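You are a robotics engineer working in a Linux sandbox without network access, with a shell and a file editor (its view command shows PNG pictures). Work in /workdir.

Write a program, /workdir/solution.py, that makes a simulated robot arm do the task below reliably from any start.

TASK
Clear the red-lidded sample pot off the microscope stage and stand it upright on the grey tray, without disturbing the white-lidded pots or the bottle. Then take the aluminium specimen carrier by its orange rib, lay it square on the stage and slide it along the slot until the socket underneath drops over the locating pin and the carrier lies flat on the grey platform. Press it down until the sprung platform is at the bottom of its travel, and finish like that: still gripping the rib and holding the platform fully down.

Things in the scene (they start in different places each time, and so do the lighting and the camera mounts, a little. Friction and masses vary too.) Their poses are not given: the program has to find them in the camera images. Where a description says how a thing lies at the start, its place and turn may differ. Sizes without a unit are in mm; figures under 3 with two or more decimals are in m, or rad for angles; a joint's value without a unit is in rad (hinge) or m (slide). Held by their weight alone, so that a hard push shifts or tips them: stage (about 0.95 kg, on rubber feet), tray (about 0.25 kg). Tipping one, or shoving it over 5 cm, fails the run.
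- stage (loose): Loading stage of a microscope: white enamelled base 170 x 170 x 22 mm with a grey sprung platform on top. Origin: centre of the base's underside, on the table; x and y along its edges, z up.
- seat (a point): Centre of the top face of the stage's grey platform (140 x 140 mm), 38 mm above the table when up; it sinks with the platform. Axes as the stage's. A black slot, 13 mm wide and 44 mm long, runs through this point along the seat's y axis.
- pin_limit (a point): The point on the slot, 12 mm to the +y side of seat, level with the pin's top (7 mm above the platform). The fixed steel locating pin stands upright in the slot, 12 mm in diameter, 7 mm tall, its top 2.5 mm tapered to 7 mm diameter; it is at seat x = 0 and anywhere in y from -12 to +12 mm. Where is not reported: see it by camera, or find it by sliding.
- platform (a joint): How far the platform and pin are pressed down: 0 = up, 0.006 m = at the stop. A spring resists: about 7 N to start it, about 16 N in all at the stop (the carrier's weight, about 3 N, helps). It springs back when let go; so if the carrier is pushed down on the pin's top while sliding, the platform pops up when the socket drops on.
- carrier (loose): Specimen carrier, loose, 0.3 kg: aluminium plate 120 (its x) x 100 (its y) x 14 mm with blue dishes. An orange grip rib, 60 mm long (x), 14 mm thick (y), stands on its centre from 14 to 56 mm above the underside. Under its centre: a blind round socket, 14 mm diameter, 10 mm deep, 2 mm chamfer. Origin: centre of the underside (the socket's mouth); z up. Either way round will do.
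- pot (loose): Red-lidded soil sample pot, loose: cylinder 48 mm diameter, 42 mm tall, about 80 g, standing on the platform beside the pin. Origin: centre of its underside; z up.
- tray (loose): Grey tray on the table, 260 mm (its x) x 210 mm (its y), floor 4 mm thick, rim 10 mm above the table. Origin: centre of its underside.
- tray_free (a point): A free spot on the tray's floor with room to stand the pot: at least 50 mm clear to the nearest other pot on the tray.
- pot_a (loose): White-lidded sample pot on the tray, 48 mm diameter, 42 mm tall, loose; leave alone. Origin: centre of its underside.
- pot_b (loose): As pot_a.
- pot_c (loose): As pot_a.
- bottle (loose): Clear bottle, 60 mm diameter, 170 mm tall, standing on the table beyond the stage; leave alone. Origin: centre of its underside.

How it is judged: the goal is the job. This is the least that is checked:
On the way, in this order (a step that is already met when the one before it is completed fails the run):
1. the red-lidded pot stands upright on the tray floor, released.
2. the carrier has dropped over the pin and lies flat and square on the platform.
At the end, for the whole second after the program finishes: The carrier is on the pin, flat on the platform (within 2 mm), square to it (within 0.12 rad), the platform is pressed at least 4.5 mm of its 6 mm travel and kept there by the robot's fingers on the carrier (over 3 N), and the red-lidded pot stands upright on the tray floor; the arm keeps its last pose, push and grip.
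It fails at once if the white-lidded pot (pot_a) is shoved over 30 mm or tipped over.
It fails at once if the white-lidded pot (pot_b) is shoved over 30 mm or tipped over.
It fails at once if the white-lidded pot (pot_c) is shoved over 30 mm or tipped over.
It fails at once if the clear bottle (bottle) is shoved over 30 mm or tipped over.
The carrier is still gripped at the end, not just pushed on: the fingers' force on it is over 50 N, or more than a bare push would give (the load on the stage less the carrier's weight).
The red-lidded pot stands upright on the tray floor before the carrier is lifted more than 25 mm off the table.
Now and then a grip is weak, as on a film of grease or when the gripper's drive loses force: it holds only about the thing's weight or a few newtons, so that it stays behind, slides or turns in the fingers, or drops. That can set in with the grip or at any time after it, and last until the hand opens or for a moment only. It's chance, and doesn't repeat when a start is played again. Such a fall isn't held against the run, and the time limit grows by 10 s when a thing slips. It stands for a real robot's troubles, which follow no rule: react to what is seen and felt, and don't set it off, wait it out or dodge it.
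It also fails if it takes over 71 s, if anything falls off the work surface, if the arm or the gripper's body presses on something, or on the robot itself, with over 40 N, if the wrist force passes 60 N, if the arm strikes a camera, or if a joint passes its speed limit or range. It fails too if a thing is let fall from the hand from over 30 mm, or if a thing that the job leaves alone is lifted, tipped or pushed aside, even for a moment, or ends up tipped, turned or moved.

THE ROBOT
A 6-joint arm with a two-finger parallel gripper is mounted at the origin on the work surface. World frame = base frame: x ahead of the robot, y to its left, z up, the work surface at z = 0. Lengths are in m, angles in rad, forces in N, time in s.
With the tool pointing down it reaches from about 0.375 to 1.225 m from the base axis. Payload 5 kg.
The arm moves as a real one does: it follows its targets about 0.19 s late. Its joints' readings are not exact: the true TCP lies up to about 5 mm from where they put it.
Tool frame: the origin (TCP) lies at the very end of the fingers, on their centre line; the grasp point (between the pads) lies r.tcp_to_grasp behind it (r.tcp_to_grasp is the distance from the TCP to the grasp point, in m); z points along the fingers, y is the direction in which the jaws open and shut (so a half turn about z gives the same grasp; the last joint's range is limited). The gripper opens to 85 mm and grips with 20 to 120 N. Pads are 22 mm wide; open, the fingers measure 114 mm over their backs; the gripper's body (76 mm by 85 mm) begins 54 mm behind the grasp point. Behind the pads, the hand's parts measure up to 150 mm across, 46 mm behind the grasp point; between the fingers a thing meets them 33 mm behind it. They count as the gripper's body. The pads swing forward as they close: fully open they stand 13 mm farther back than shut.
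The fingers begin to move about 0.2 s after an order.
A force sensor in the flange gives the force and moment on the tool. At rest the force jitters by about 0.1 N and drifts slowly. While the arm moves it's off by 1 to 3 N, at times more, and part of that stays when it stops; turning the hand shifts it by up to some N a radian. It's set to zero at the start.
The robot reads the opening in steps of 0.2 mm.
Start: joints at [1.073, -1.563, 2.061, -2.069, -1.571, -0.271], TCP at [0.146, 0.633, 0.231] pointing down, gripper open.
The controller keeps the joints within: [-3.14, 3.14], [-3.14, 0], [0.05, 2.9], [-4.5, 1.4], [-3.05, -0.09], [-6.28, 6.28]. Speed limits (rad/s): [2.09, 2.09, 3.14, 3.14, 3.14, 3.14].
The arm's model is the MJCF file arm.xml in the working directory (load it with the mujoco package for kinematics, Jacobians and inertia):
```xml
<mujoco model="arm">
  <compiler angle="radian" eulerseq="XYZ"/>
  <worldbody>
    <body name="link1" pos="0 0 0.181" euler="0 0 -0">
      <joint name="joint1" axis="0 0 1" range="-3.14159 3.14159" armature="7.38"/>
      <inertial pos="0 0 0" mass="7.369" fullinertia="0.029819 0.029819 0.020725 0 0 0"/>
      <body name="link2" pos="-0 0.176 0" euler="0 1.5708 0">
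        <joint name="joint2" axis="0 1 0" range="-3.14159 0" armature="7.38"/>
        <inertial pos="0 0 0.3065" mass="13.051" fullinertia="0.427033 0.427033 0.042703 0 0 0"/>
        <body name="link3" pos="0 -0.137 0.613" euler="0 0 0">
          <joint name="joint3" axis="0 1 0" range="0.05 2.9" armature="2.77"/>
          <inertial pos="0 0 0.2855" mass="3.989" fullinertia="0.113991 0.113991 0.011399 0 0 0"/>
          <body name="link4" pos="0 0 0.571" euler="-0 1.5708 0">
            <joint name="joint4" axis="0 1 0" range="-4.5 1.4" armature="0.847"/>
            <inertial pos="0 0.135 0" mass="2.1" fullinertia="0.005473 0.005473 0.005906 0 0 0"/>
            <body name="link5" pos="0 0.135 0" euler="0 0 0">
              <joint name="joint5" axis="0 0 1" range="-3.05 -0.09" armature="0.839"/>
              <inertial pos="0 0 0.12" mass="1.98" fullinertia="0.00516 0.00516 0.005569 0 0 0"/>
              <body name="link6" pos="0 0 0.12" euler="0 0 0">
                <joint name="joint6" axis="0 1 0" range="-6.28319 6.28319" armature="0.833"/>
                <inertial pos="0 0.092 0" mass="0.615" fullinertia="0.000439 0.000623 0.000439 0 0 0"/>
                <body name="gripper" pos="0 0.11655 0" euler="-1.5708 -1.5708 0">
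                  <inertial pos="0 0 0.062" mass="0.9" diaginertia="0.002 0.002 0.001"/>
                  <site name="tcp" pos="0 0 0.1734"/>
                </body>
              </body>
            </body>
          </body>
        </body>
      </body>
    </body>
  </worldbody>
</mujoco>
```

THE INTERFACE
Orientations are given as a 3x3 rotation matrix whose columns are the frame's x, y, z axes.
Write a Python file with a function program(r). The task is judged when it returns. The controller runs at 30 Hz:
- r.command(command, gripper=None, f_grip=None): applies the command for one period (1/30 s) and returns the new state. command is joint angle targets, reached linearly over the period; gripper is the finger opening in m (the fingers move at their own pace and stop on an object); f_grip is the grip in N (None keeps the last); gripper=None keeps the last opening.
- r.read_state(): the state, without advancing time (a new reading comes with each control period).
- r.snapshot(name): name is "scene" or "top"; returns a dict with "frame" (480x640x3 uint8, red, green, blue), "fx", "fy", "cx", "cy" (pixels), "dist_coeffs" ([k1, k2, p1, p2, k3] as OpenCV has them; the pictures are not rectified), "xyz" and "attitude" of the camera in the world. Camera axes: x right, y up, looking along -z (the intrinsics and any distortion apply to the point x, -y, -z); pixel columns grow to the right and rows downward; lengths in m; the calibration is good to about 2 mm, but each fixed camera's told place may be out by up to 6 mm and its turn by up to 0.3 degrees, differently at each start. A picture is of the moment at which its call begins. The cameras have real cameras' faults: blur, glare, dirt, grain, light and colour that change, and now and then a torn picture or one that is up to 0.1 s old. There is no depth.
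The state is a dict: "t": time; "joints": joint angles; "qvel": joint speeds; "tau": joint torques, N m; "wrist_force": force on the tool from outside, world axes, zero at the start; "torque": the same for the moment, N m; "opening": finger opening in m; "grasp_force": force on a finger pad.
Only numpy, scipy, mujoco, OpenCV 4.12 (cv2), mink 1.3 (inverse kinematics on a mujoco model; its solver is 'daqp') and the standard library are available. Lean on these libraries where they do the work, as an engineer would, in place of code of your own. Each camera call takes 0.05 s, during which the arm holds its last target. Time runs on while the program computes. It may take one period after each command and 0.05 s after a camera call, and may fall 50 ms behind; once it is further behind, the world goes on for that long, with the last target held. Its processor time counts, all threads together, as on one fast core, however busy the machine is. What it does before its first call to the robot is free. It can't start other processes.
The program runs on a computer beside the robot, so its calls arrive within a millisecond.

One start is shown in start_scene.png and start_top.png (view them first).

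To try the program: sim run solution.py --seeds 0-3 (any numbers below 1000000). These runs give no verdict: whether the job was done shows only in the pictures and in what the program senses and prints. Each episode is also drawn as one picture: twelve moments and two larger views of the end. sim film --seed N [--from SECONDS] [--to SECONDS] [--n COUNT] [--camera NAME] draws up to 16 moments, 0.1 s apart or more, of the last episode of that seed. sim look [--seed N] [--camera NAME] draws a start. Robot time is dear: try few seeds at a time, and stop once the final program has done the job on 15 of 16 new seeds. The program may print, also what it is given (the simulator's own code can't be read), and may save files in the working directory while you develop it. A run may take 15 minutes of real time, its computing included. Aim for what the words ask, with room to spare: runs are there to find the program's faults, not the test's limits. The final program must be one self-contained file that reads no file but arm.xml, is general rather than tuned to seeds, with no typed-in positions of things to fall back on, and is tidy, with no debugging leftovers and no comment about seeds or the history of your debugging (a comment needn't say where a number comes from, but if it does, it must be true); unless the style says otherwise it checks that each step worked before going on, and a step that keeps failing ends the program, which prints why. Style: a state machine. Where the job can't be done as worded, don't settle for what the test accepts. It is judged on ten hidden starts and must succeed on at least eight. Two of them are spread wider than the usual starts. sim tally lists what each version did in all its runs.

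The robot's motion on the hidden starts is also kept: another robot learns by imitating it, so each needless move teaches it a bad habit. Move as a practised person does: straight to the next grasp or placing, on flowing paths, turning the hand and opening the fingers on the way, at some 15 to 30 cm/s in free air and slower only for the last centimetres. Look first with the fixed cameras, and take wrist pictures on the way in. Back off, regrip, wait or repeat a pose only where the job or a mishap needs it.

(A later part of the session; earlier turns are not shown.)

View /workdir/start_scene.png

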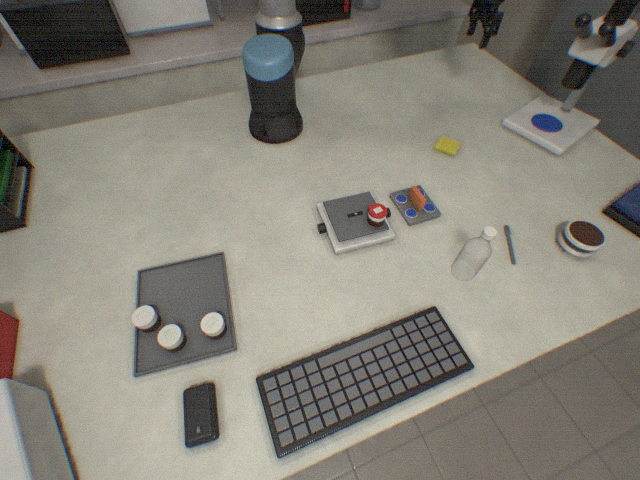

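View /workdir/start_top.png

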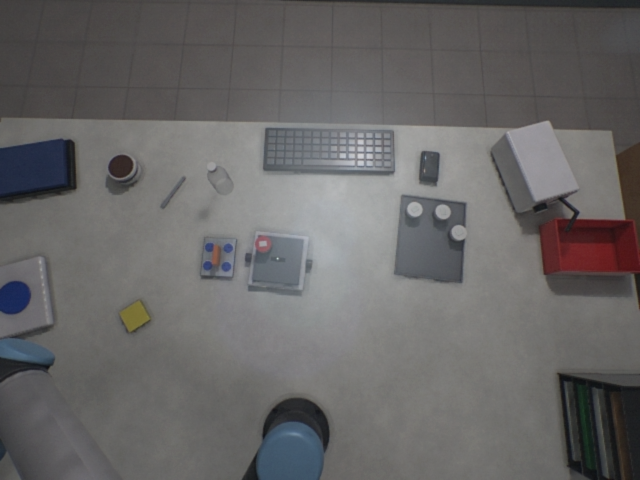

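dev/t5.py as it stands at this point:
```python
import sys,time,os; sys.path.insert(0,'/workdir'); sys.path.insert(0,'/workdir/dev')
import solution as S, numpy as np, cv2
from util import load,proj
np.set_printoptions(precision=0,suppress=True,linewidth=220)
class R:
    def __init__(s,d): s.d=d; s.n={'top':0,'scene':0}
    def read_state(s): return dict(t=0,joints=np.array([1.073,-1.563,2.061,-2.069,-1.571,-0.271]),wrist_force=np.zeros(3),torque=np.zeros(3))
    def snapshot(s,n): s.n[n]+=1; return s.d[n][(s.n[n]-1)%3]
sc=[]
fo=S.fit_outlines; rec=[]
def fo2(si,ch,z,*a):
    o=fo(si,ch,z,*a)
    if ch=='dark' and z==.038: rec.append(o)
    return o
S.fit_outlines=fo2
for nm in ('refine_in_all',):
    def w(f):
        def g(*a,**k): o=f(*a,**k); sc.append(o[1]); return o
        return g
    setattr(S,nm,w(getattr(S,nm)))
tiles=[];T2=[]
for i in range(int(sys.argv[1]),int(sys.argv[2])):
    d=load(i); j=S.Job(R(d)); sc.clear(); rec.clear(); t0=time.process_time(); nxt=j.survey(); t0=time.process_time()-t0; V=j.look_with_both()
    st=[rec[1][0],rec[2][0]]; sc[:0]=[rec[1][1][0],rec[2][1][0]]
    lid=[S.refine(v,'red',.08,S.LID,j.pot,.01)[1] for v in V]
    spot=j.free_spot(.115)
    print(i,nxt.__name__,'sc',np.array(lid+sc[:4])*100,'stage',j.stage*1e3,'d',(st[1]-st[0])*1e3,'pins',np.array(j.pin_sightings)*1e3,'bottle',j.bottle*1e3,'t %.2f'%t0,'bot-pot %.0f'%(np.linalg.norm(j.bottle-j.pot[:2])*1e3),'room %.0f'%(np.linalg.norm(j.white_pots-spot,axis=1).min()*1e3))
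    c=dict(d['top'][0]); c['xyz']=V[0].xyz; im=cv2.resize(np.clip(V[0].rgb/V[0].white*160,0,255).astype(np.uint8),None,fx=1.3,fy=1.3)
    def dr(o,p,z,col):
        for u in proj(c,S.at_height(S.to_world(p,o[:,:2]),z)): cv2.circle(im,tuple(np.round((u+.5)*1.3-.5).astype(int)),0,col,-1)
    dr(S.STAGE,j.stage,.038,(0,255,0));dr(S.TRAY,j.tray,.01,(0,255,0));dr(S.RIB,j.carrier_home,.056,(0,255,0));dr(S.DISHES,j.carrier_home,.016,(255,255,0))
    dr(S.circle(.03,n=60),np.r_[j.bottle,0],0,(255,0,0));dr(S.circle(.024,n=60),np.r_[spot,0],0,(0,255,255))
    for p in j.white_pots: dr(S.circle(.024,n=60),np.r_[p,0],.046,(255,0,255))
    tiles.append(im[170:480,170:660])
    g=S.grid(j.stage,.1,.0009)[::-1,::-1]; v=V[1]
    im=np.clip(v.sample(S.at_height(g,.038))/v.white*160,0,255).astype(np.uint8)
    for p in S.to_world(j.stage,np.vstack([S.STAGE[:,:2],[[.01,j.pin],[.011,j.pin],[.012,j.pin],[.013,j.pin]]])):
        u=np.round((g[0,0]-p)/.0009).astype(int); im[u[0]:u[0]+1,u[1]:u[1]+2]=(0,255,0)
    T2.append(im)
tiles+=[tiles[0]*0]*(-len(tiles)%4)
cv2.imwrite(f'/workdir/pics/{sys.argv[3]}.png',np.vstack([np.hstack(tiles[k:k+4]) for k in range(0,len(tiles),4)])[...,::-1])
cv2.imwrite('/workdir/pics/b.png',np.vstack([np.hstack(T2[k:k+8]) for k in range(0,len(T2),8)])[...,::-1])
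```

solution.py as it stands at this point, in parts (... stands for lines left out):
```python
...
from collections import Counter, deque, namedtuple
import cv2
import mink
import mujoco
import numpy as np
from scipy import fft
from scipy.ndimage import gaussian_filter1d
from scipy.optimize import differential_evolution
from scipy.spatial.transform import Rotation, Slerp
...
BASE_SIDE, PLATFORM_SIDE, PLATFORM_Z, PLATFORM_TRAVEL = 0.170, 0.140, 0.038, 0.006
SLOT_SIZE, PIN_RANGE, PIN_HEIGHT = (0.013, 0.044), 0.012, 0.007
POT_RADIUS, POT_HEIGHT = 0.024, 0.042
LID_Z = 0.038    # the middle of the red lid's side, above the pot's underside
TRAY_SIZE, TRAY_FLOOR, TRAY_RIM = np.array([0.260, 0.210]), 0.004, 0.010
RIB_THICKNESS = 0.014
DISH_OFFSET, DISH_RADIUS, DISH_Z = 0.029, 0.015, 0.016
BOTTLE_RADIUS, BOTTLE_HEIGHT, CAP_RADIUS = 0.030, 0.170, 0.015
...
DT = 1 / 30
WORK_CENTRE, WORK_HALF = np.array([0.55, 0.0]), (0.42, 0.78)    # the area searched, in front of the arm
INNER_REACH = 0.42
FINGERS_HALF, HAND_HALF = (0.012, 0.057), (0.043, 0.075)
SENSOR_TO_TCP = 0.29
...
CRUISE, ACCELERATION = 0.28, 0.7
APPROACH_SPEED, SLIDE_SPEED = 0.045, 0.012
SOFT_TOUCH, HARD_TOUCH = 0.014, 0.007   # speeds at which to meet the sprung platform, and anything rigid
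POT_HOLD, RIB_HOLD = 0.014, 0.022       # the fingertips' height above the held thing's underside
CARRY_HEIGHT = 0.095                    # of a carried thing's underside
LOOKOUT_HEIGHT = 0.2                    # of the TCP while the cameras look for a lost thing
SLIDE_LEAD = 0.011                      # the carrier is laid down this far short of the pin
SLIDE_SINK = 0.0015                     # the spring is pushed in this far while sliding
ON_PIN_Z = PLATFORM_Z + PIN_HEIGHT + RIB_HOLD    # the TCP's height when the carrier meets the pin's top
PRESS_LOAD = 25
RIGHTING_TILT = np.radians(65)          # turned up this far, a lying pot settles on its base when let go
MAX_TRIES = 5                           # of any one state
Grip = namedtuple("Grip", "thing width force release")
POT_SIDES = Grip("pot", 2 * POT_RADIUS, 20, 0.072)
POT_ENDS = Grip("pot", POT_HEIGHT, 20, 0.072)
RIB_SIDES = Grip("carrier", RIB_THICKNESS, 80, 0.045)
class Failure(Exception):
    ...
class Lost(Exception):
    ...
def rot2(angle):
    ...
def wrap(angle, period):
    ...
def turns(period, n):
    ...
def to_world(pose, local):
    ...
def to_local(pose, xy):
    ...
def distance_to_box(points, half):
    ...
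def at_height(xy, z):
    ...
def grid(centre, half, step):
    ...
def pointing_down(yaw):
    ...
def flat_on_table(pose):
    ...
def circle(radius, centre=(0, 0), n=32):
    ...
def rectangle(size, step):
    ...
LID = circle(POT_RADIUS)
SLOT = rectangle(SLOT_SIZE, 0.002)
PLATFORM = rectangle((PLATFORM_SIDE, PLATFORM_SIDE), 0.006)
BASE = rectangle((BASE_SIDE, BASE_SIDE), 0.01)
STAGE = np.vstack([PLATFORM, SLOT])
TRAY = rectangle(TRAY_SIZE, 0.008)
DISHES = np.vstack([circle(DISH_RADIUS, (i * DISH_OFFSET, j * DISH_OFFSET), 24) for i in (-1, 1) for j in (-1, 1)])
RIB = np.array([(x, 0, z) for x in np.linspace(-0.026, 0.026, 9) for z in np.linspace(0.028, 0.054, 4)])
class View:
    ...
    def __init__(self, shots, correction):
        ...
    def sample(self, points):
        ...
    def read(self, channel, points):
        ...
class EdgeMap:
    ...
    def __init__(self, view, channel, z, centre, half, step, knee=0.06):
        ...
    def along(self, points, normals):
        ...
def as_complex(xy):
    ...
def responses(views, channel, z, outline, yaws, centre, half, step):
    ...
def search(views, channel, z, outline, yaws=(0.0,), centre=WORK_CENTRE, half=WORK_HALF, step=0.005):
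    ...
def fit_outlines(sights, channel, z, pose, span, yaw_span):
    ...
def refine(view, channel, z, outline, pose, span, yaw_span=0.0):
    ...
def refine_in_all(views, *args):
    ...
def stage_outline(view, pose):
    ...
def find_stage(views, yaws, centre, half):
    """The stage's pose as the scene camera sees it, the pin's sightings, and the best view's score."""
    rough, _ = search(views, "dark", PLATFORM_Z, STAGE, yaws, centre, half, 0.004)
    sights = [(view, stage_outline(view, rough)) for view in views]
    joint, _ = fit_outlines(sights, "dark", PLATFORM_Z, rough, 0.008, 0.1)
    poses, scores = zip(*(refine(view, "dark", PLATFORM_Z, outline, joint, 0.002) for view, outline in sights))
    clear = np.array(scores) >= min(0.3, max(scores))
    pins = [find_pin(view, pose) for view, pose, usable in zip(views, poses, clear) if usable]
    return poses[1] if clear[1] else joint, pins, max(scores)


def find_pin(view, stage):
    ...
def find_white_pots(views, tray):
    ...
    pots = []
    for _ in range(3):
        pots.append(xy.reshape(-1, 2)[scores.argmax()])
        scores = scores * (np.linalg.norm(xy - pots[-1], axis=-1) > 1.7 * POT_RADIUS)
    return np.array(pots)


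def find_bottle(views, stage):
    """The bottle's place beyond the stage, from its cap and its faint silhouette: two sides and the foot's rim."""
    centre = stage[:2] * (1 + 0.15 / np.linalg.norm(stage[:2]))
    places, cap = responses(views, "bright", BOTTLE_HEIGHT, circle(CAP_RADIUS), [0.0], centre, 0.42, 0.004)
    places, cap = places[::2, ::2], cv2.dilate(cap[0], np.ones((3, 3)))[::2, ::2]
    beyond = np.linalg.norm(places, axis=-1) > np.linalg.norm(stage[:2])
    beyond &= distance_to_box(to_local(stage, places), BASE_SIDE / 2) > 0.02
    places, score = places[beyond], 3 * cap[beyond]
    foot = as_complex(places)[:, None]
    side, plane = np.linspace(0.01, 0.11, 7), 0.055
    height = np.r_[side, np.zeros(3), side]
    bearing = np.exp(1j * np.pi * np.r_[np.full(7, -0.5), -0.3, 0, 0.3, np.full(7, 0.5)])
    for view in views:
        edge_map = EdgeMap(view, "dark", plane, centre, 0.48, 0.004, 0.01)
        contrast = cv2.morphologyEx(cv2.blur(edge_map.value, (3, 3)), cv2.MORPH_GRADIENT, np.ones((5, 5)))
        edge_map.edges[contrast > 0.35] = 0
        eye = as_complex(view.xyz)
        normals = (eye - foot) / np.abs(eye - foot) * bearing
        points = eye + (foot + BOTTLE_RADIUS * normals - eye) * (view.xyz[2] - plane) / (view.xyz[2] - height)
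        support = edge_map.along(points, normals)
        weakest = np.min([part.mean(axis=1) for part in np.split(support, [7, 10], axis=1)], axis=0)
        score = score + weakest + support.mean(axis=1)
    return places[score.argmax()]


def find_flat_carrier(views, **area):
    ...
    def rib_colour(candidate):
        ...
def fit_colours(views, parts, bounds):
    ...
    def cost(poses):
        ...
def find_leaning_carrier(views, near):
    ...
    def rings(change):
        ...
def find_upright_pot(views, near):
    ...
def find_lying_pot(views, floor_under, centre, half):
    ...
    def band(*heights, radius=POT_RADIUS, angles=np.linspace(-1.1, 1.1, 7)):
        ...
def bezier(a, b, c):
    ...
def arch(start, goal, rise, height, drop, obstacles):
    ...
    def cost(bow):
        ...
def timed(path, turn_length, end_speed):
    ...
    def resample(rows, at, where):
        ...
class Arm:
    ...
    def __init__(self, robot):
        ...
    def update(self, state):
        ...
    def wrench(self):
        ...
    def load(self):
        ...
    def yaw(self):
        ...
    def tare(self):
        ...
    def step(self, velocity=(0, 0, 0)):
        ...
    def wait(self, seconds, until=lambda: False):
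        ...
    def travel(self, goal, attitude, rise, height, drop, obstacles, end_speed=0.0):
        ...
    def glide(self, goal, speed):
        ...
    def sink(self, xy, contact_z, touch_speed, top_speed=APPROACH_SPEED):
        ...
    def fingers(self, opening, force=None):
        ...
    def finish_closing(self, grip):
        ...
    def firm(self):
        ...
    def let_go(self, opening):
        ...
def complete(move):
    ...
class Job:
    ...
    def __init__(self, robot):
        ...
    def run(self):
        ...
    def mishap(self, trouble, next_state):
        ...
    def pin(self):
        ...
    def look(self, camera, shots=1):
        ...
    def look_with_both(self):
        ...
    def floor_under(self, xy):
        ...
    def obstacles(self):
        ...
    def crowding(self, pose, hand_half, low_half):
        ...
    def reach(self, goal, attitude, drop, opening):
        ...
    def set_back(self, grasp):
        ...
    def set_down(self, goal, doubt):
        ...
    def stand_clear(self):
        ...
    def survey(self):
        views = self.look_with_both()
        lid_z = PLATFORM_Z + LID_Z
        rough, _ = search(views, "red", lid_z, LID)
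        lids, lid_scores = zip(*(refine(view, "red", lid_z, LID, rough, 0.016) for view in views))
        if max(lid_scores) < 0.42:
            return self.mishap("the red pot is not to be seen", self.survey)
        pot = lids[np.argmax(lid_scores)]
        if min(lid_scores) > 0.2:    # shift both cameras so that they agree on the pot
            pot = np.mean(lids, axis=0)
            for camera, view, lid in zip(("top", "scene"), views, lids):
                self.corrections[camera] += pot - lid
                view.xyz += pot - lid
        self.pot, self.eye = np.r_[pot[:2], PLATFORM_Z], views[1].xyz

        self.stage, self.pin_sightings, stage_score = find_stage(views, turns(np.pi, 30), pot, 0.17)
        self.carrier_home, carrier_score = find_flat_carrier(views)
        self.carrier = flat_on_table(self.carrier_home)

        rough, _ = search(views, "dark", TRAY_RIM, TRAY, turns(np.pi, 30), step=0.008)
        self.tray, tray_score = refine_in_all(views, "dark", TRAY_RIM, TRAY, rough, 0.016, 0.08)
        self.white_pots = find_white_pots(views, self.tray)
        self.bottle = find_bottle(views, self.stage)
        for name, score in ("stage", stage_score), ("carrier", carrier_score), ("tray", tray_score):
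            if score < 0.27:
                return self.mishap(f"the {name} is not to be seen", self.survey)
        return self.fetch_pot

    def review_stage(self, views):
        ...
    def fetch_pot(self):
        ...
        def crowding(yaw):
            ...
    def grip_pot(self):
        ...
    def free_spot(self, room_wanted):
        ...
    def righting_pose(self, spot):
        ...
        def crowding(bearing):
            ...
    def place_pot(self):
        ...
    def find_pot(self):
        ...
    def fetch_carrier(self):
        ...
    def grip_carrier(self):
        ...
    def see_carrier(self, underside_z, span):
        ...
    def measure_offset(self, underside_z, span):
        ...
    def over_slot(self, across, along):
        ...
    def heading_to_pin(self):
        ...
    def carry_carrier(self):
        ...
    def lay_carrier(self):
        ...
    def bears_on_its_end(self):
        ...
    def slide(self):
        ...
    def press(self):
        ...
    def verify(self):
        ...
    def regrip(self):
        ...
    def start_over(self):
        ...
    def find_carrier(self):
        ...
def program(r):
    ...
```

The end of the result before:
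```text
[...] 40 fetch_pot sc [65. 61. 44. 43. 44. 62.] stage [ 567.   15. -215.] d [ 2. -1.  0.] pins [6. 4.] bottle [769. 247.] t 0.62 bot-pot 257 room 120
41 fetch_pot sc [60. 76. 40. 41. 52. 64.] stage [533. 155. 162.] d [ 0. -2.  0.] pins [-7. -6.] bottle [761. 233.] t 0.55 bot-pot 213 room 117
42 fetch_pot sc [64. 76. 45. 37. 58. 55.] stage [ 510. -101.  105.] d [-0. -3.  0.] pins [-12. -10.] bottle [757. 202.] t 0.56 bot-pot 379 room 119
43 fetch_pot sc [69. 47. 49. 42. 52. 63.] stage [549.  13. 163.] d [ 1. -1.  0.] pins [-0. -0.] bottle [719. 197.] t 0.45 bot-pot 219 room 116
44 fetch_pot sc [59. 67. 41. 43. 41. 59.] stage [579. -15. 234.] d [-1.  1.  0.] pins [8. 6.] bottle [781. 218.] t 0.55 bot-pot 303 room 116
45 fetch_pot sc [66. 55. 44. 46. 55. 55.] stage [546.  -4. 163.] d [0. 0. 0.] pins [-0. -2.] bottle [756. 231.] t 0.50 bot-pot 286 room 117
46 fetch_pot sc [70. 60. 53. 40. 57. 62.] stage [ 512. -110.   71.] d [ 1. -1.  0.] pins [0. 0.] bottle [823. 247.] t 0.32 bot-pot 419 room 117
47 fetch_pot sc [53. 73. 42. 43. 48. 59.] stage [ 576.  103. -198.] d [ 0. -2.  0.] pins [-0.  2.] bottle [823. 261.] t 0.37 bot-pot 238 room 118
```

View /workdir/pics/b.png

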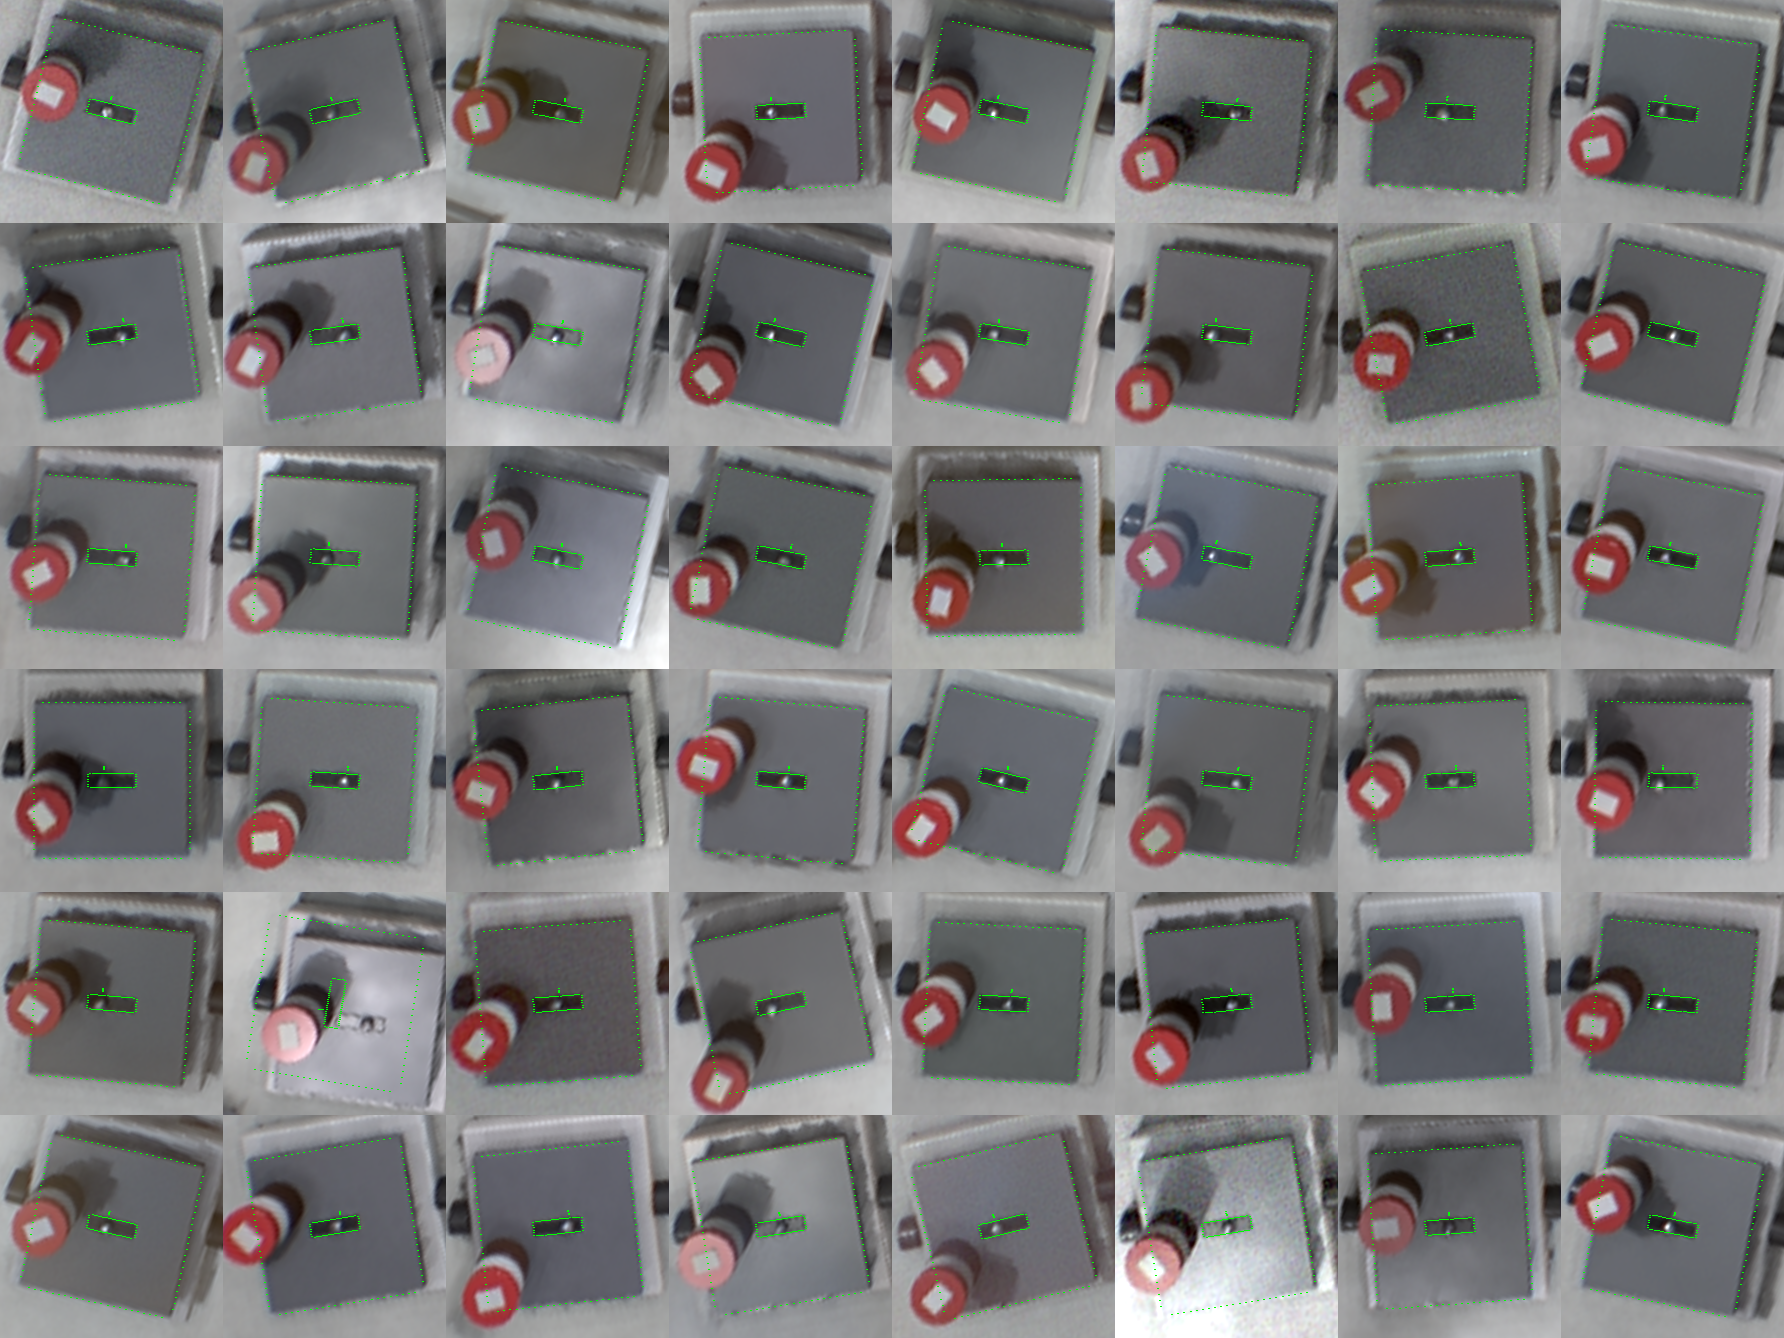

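```bash
cd /workdir; python - <<'E'
s=open('solution.py').read()
def rep(a,b):
    global s
    assert s.count(a)==1,(s.count(a),a)
    s=s.replace(a,b)
rep('''    rough, _ = search(views, "dark", PLATFORM_Z, STAGE, yaws, centre, half, 0.004)
    sights = [(view, stage_outline(view, rough)) for view in views]
    joint, _ = fit_outlines(sights, "dark", PLATFORM_Z, rough, 0.008, 0.1)
''','''    fits = []
    for leader in views:    # glare can spoil either view, so each proposes a pose
        rough, _ = search([leader], "dark", PLATFORM_Z, STAGE, yaws, centre, half, 0.004)
        sights = [(view, stage_outline(view, rough)) for view in views]
        joint, scores = fit_outlines(sights, "dark", PLATFORM_Z, rough, 0.007, 0.1)
        fits.append((scores.sum(), joint, sights))
        if scores.min() > 0.35:
            break
    _, joint, sights = max(fits, key=lambda fit: fit[0])
''')
rep("def find_bottle(views, stage):","def find_bottle(views, stage, tray):")
rep("BASE_SIDE / 2) > 0.02\n","BASE_SIDE / 2) > 0.02\n    beyond &= distance_to_box(to_local(tray, places), TRAY_SIZE / 2) > 0.05\n")
rep("find_bottle(views, self.stage)","find_bottle(views, self.stage, self.tray)")
open('solution.py','w').write(s)
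t=open('dev/t5.py').read()
t=t.replace("st=[rec[1][0],rec[2][0]]; sc[:0]=[rec[1][1][0],rec[2][1][0]]","st=[rec[-2][0],rec[-1][0]]; sc[:0]=[rec[-2][1][0],rec[-1][1][0]]")
open('dev/t5.py','w').write(t)
E
python dev/t5.py 0 48 a | sed 's/fetch_pot//; s/bot-pot.*//'
```

View /workdir/pics/b.png

```text
0  sc [66. 70. 43. 43. 37. 59.] stage [ 657. -104. -243.] d [ 1. -3.  0.] pins [2. 5.] bottle [762. 252.] t 0.55 
1  sc [66. 65. 44. 37. 48. 65.] stage [600. 138. 226.] d [ 1. -1.  0.] pins [0. 0.] bottle [806. 240.] t 0.55 
2  sc [64. 65. 48. 46. 52. 65.] stage [ 632.   88. -198.] d [ 0. -2.  0.] pins [-5. -4.] bottle [721. 241.] t 0.51 
3  sc [59. 74. 50. 42. 38. 58.] stage [608. -55.  52.] d [0. 1. 0.] pins [9. 7.] bottle [793. 216.] t 0.51 
4  sc [66. 73. 43. 51. 54. 65.] stage [ 649.  -85. -209.] d [ 2. -2.  0.] pins [8. 8.] bottle [786. 212.] t 0.59 
5  sc [64. 71. 44. 50. 42. 63.] stage [665.  19. -99.] d [ 1. -1.  0.] pins [-8. -8.] bottle [755. 227.] t 0.38 
6  sc [69. 71. 41. 43. 54. 63.] stage [605.  84. -58.] d [1. 0. 0.] pins [4. 2.] bottle [742. 228.] t 0.34 
7  sc [65. 75. 48. 42. 55. 66.] stage [ 587.  -45. -138.] d [-0. -0.  0.] pins [9. 8.] bottle [765. 187.] t 0.28 
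8  sc [69. 75. 36. 45. 51. 60.] stage [534.  70. 143.] d [1. 0. 0.] pins [-12. -12.] bottle [734. 245.] t 0.32 
9  sc [60. 65. 36. 26. 46. 61.] stage [509.  91. 127.] d [1. 0. 0.] pins [8.] bottle [756. 233.] t 0.51 
10  sc [64. 36. 46. 40. 51. 61.] stage [ 533.   64. -171.] d [-1. -3.  0.] pins [-5.  0.] bottle [798. 198.] t 0.40 
11  sc [55. 74. 35. 48. 45. 55.] stage [ 564.  -83. -231.] d [1. 0. 0.] pins [9. 8.] bottle [708. 243.] t 0.45 
12  sc [65. 69. 50. 38. 48. 64.] stage [ 483.    0. -163.] d [-1.  0.  0.] pins [6. 7.] bottle [725. 237.] t 0.45 
13  sc [57. 72. 41. 47. 49. 63.] stage [ 534.   65. -119.] d [-1. -2.  0.] pins [10. 12.] bottle [759. 191.] t 0.33 
14  sc [63. 76. 47. 43. 51. 62.] stage [566. -92. 187.] d [-0. -1.  0.] pins [-2. -2.] bottle [702. 240.] t 0.31 
15  sc [61. 76. 47. 42. 56. 68.] stage [ 588.   16. -232.] d [-0. -3.  0.] pins [-5. -2.] bottle [790. 200.] t 0.34 
16  sc [65. 69. 46. 28. 53. 59.] stage [568.  82. -77.] d [0. 1. 0.] pins [-12.] bottle [760. 188.] t 0.31 
17  sc [66. 61. 49. 45. 48. 66.] stage [582.  79. -69.] d [ 1. -2.  0.] pins [6. 6.] bottle [791. 207.] t 0.27 
18  sc [64. 66. 46. 38. 56. 62.] stage [ 514.    9. -196.] d [ 1. -1.  0.] pins [-2. -1.] bottle [ 868. -400.] t 0.28 
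19  sc [57. 73. 44. 46. 53. 61.] stage [ 601.   56. -204.] d [1. 3. 0.] pins [-9. -5.] bottle [778. 241.] t 0.30 
20  sc [65. 70. 45. 45. 57. 65.] stage [490. -92.  14.] d [2. 1. 0.] pins [3. 1.] bottle [778. 189.] t 0.59 
21  sc [57. 62. 43. 37. 55. 65.] stage [ 604.   -7. -207.] d [ 0. -1.  0.] pins [12. 12.] bottle [758. 235.] t 0.58 
22  sc [54. 65. 43. 37. 50. 65.] stage [649. 101.  71.] d [-1.  0.  0.] pins [ -8. -10.] bottle [801. 208.] t 0.58 
23  sc [59. 75. 44. 46. 50. 62.] stage [ 530.   12. -196.] d [-3. -1.  0.] pins [5. 5.] bottle [788. 275.] t 0.49 
24  sc [68. 73. 44. 46. 52. 63.] stage [442. -78.   2.] d [ 0. -0.  0.] pins [8. 7.] bottle [746. 292.] t 0.45 
25  sc [62. 76. 45. 39. 50. 58.] stage [625. -28. -60.] d [-1. -1.  0.] pins [-11. -10.] bottle [795. 201.] t 0.28 
26  sc [69. 71. 47. 43. 59. 64.] stage [549.  19. 107.] d [ 2. -0.  0.] pins [ 0. -1.] bottle [751. 244.] t 0.32 
27  sc [68. 76. 47. 30. 56. 59.] stage [612. 110. -88.] d [-0.  0.  0.] pins [-7.] bottle [763. 204.] t 0.33 
28  sc [62. 77. 47. 40. 57. 58.] stage [ 610.   73. -229.] d [-2. -1.  0.] pins [-2.  0.] bottle [771. 239.] t 0.54 
29  sc [67. 69. 49. 41. 45. 66.] stage [ 507.  -49. -116.] d [-2.  0.  0.] pins [ -8. -10.] bottle [733. 181.] t 0.58 
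30  sc [65. 72. 45. 37. 55. 64.] stage [503.   1.  41.] d [-1.  1.  0.] pins [-6. -5.] bottle [801. 229.] t 0.59 
31  sc [66. 73. 47. 44. 55. 65.] stage [482. -32. -14.] d [ 1. -1.  0.] pins [10. 10.] bottle [764. 274.] t 0.54 
32  sc [58. 65. 40. 48. 32. 63.] stage [639.  35. -88.] d [ 1. -2.  0.] pins [9. 9.] bottle [729. 239.] t 0.55 
33  sc [68. 47. 48. 23. 55. 63.] stage [ 609.   24. -121.] d [ 1. -1.  0.] pins [-6.] bottle [763. 250.] t 0.65 
34  sc [63. 76. 50. 30. 51. 62.] stage [470.  93.  77.] d [-2.  1.  0.] pins [-2.] bottle [773. 270.] t 0.51 
35  sc [67. 67. 47. 42. 60. 67.] stage [460.  26. 212.] d [ 0. -0.  0.] pins [8. 6.] bottle [781. 246.] t 0.32 
36  sc [60. 75. 46. 42. 55. 63.] stage [524.  27. -49.] d [-1. -1.  0.] pins [-6. -6.] bottle [718. 183.] t 0.51 
37  sc [58. 77. 43. 49. 43. 62.] stage [520. -52. 102.] d [-0. -1.  0.] pins [-5. -6.] bottle [730. 169.] t 0.54 
38  sc [64. 70. 51. 35. 52. 65.] stage [489. -74.  60.] d [ 0. -1.  0.] pins [-4. -2.] bottle [722. 244.] t 0.62 
39  sc [55. 76. 29. 42. 52. 66.] stage [509.  80. -96.] d [-2.  0.  0.] pins [10.] bottle [781. 219.] t 0.62 
40  sc [65. 61. 44. 43. 44. 62.] stage [ 567.   15. -218.] d [ 2. -1.  0.] pins [6. 4.] bottle [769. 247.] t 0.54 
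41  sc [60. 76. 40. 41. 52. 64.] stage [533. 155. 162.] d [ 0. -1.  0.] pins [-7. -6.] bottle [761. 233.] t 0.48 
42  sc [64. 76. 45. 37. 58. 55.] stage [ 510. -101.  107.] d [-0. -3.  0.] pins [-12. -10.] bottle [757. 202.] t 0.51 
43  sc [69. 47. 49. 42. 52. 63.] stage [549.  13. 165.] d [ 1. -1.  0.] pins [-0. -0.] bottle [719. 197.] t 0.62 
44  sc [59. 67. 41. 43. 41. 59.] stage [578. -14. 229.] d [-1.  1.  0.] pins [8. 5.] bottle [780. 218.] t 0.47 
45  sc [66. 55. 44. 46. 55. 55.] stage [546.  -4. 162.] d [1. 0. 0.] pins [-0. -2.] bottle [756. 231.] t 0.51 
46  sc [70. 60. 53. 40. 57. 62.] stage [ 512. -110.   71.] d [ 1. -1.  0.] pins [0. 0.] bottle [823. 247.] t 0.44 
47  sc [53. 73. 42. 43. 48. 59.] stage [ 576.  103. -198.] d [ 0. -2.  0.] pins [0. 2.] bottle [824. 261.] t 0.47
```

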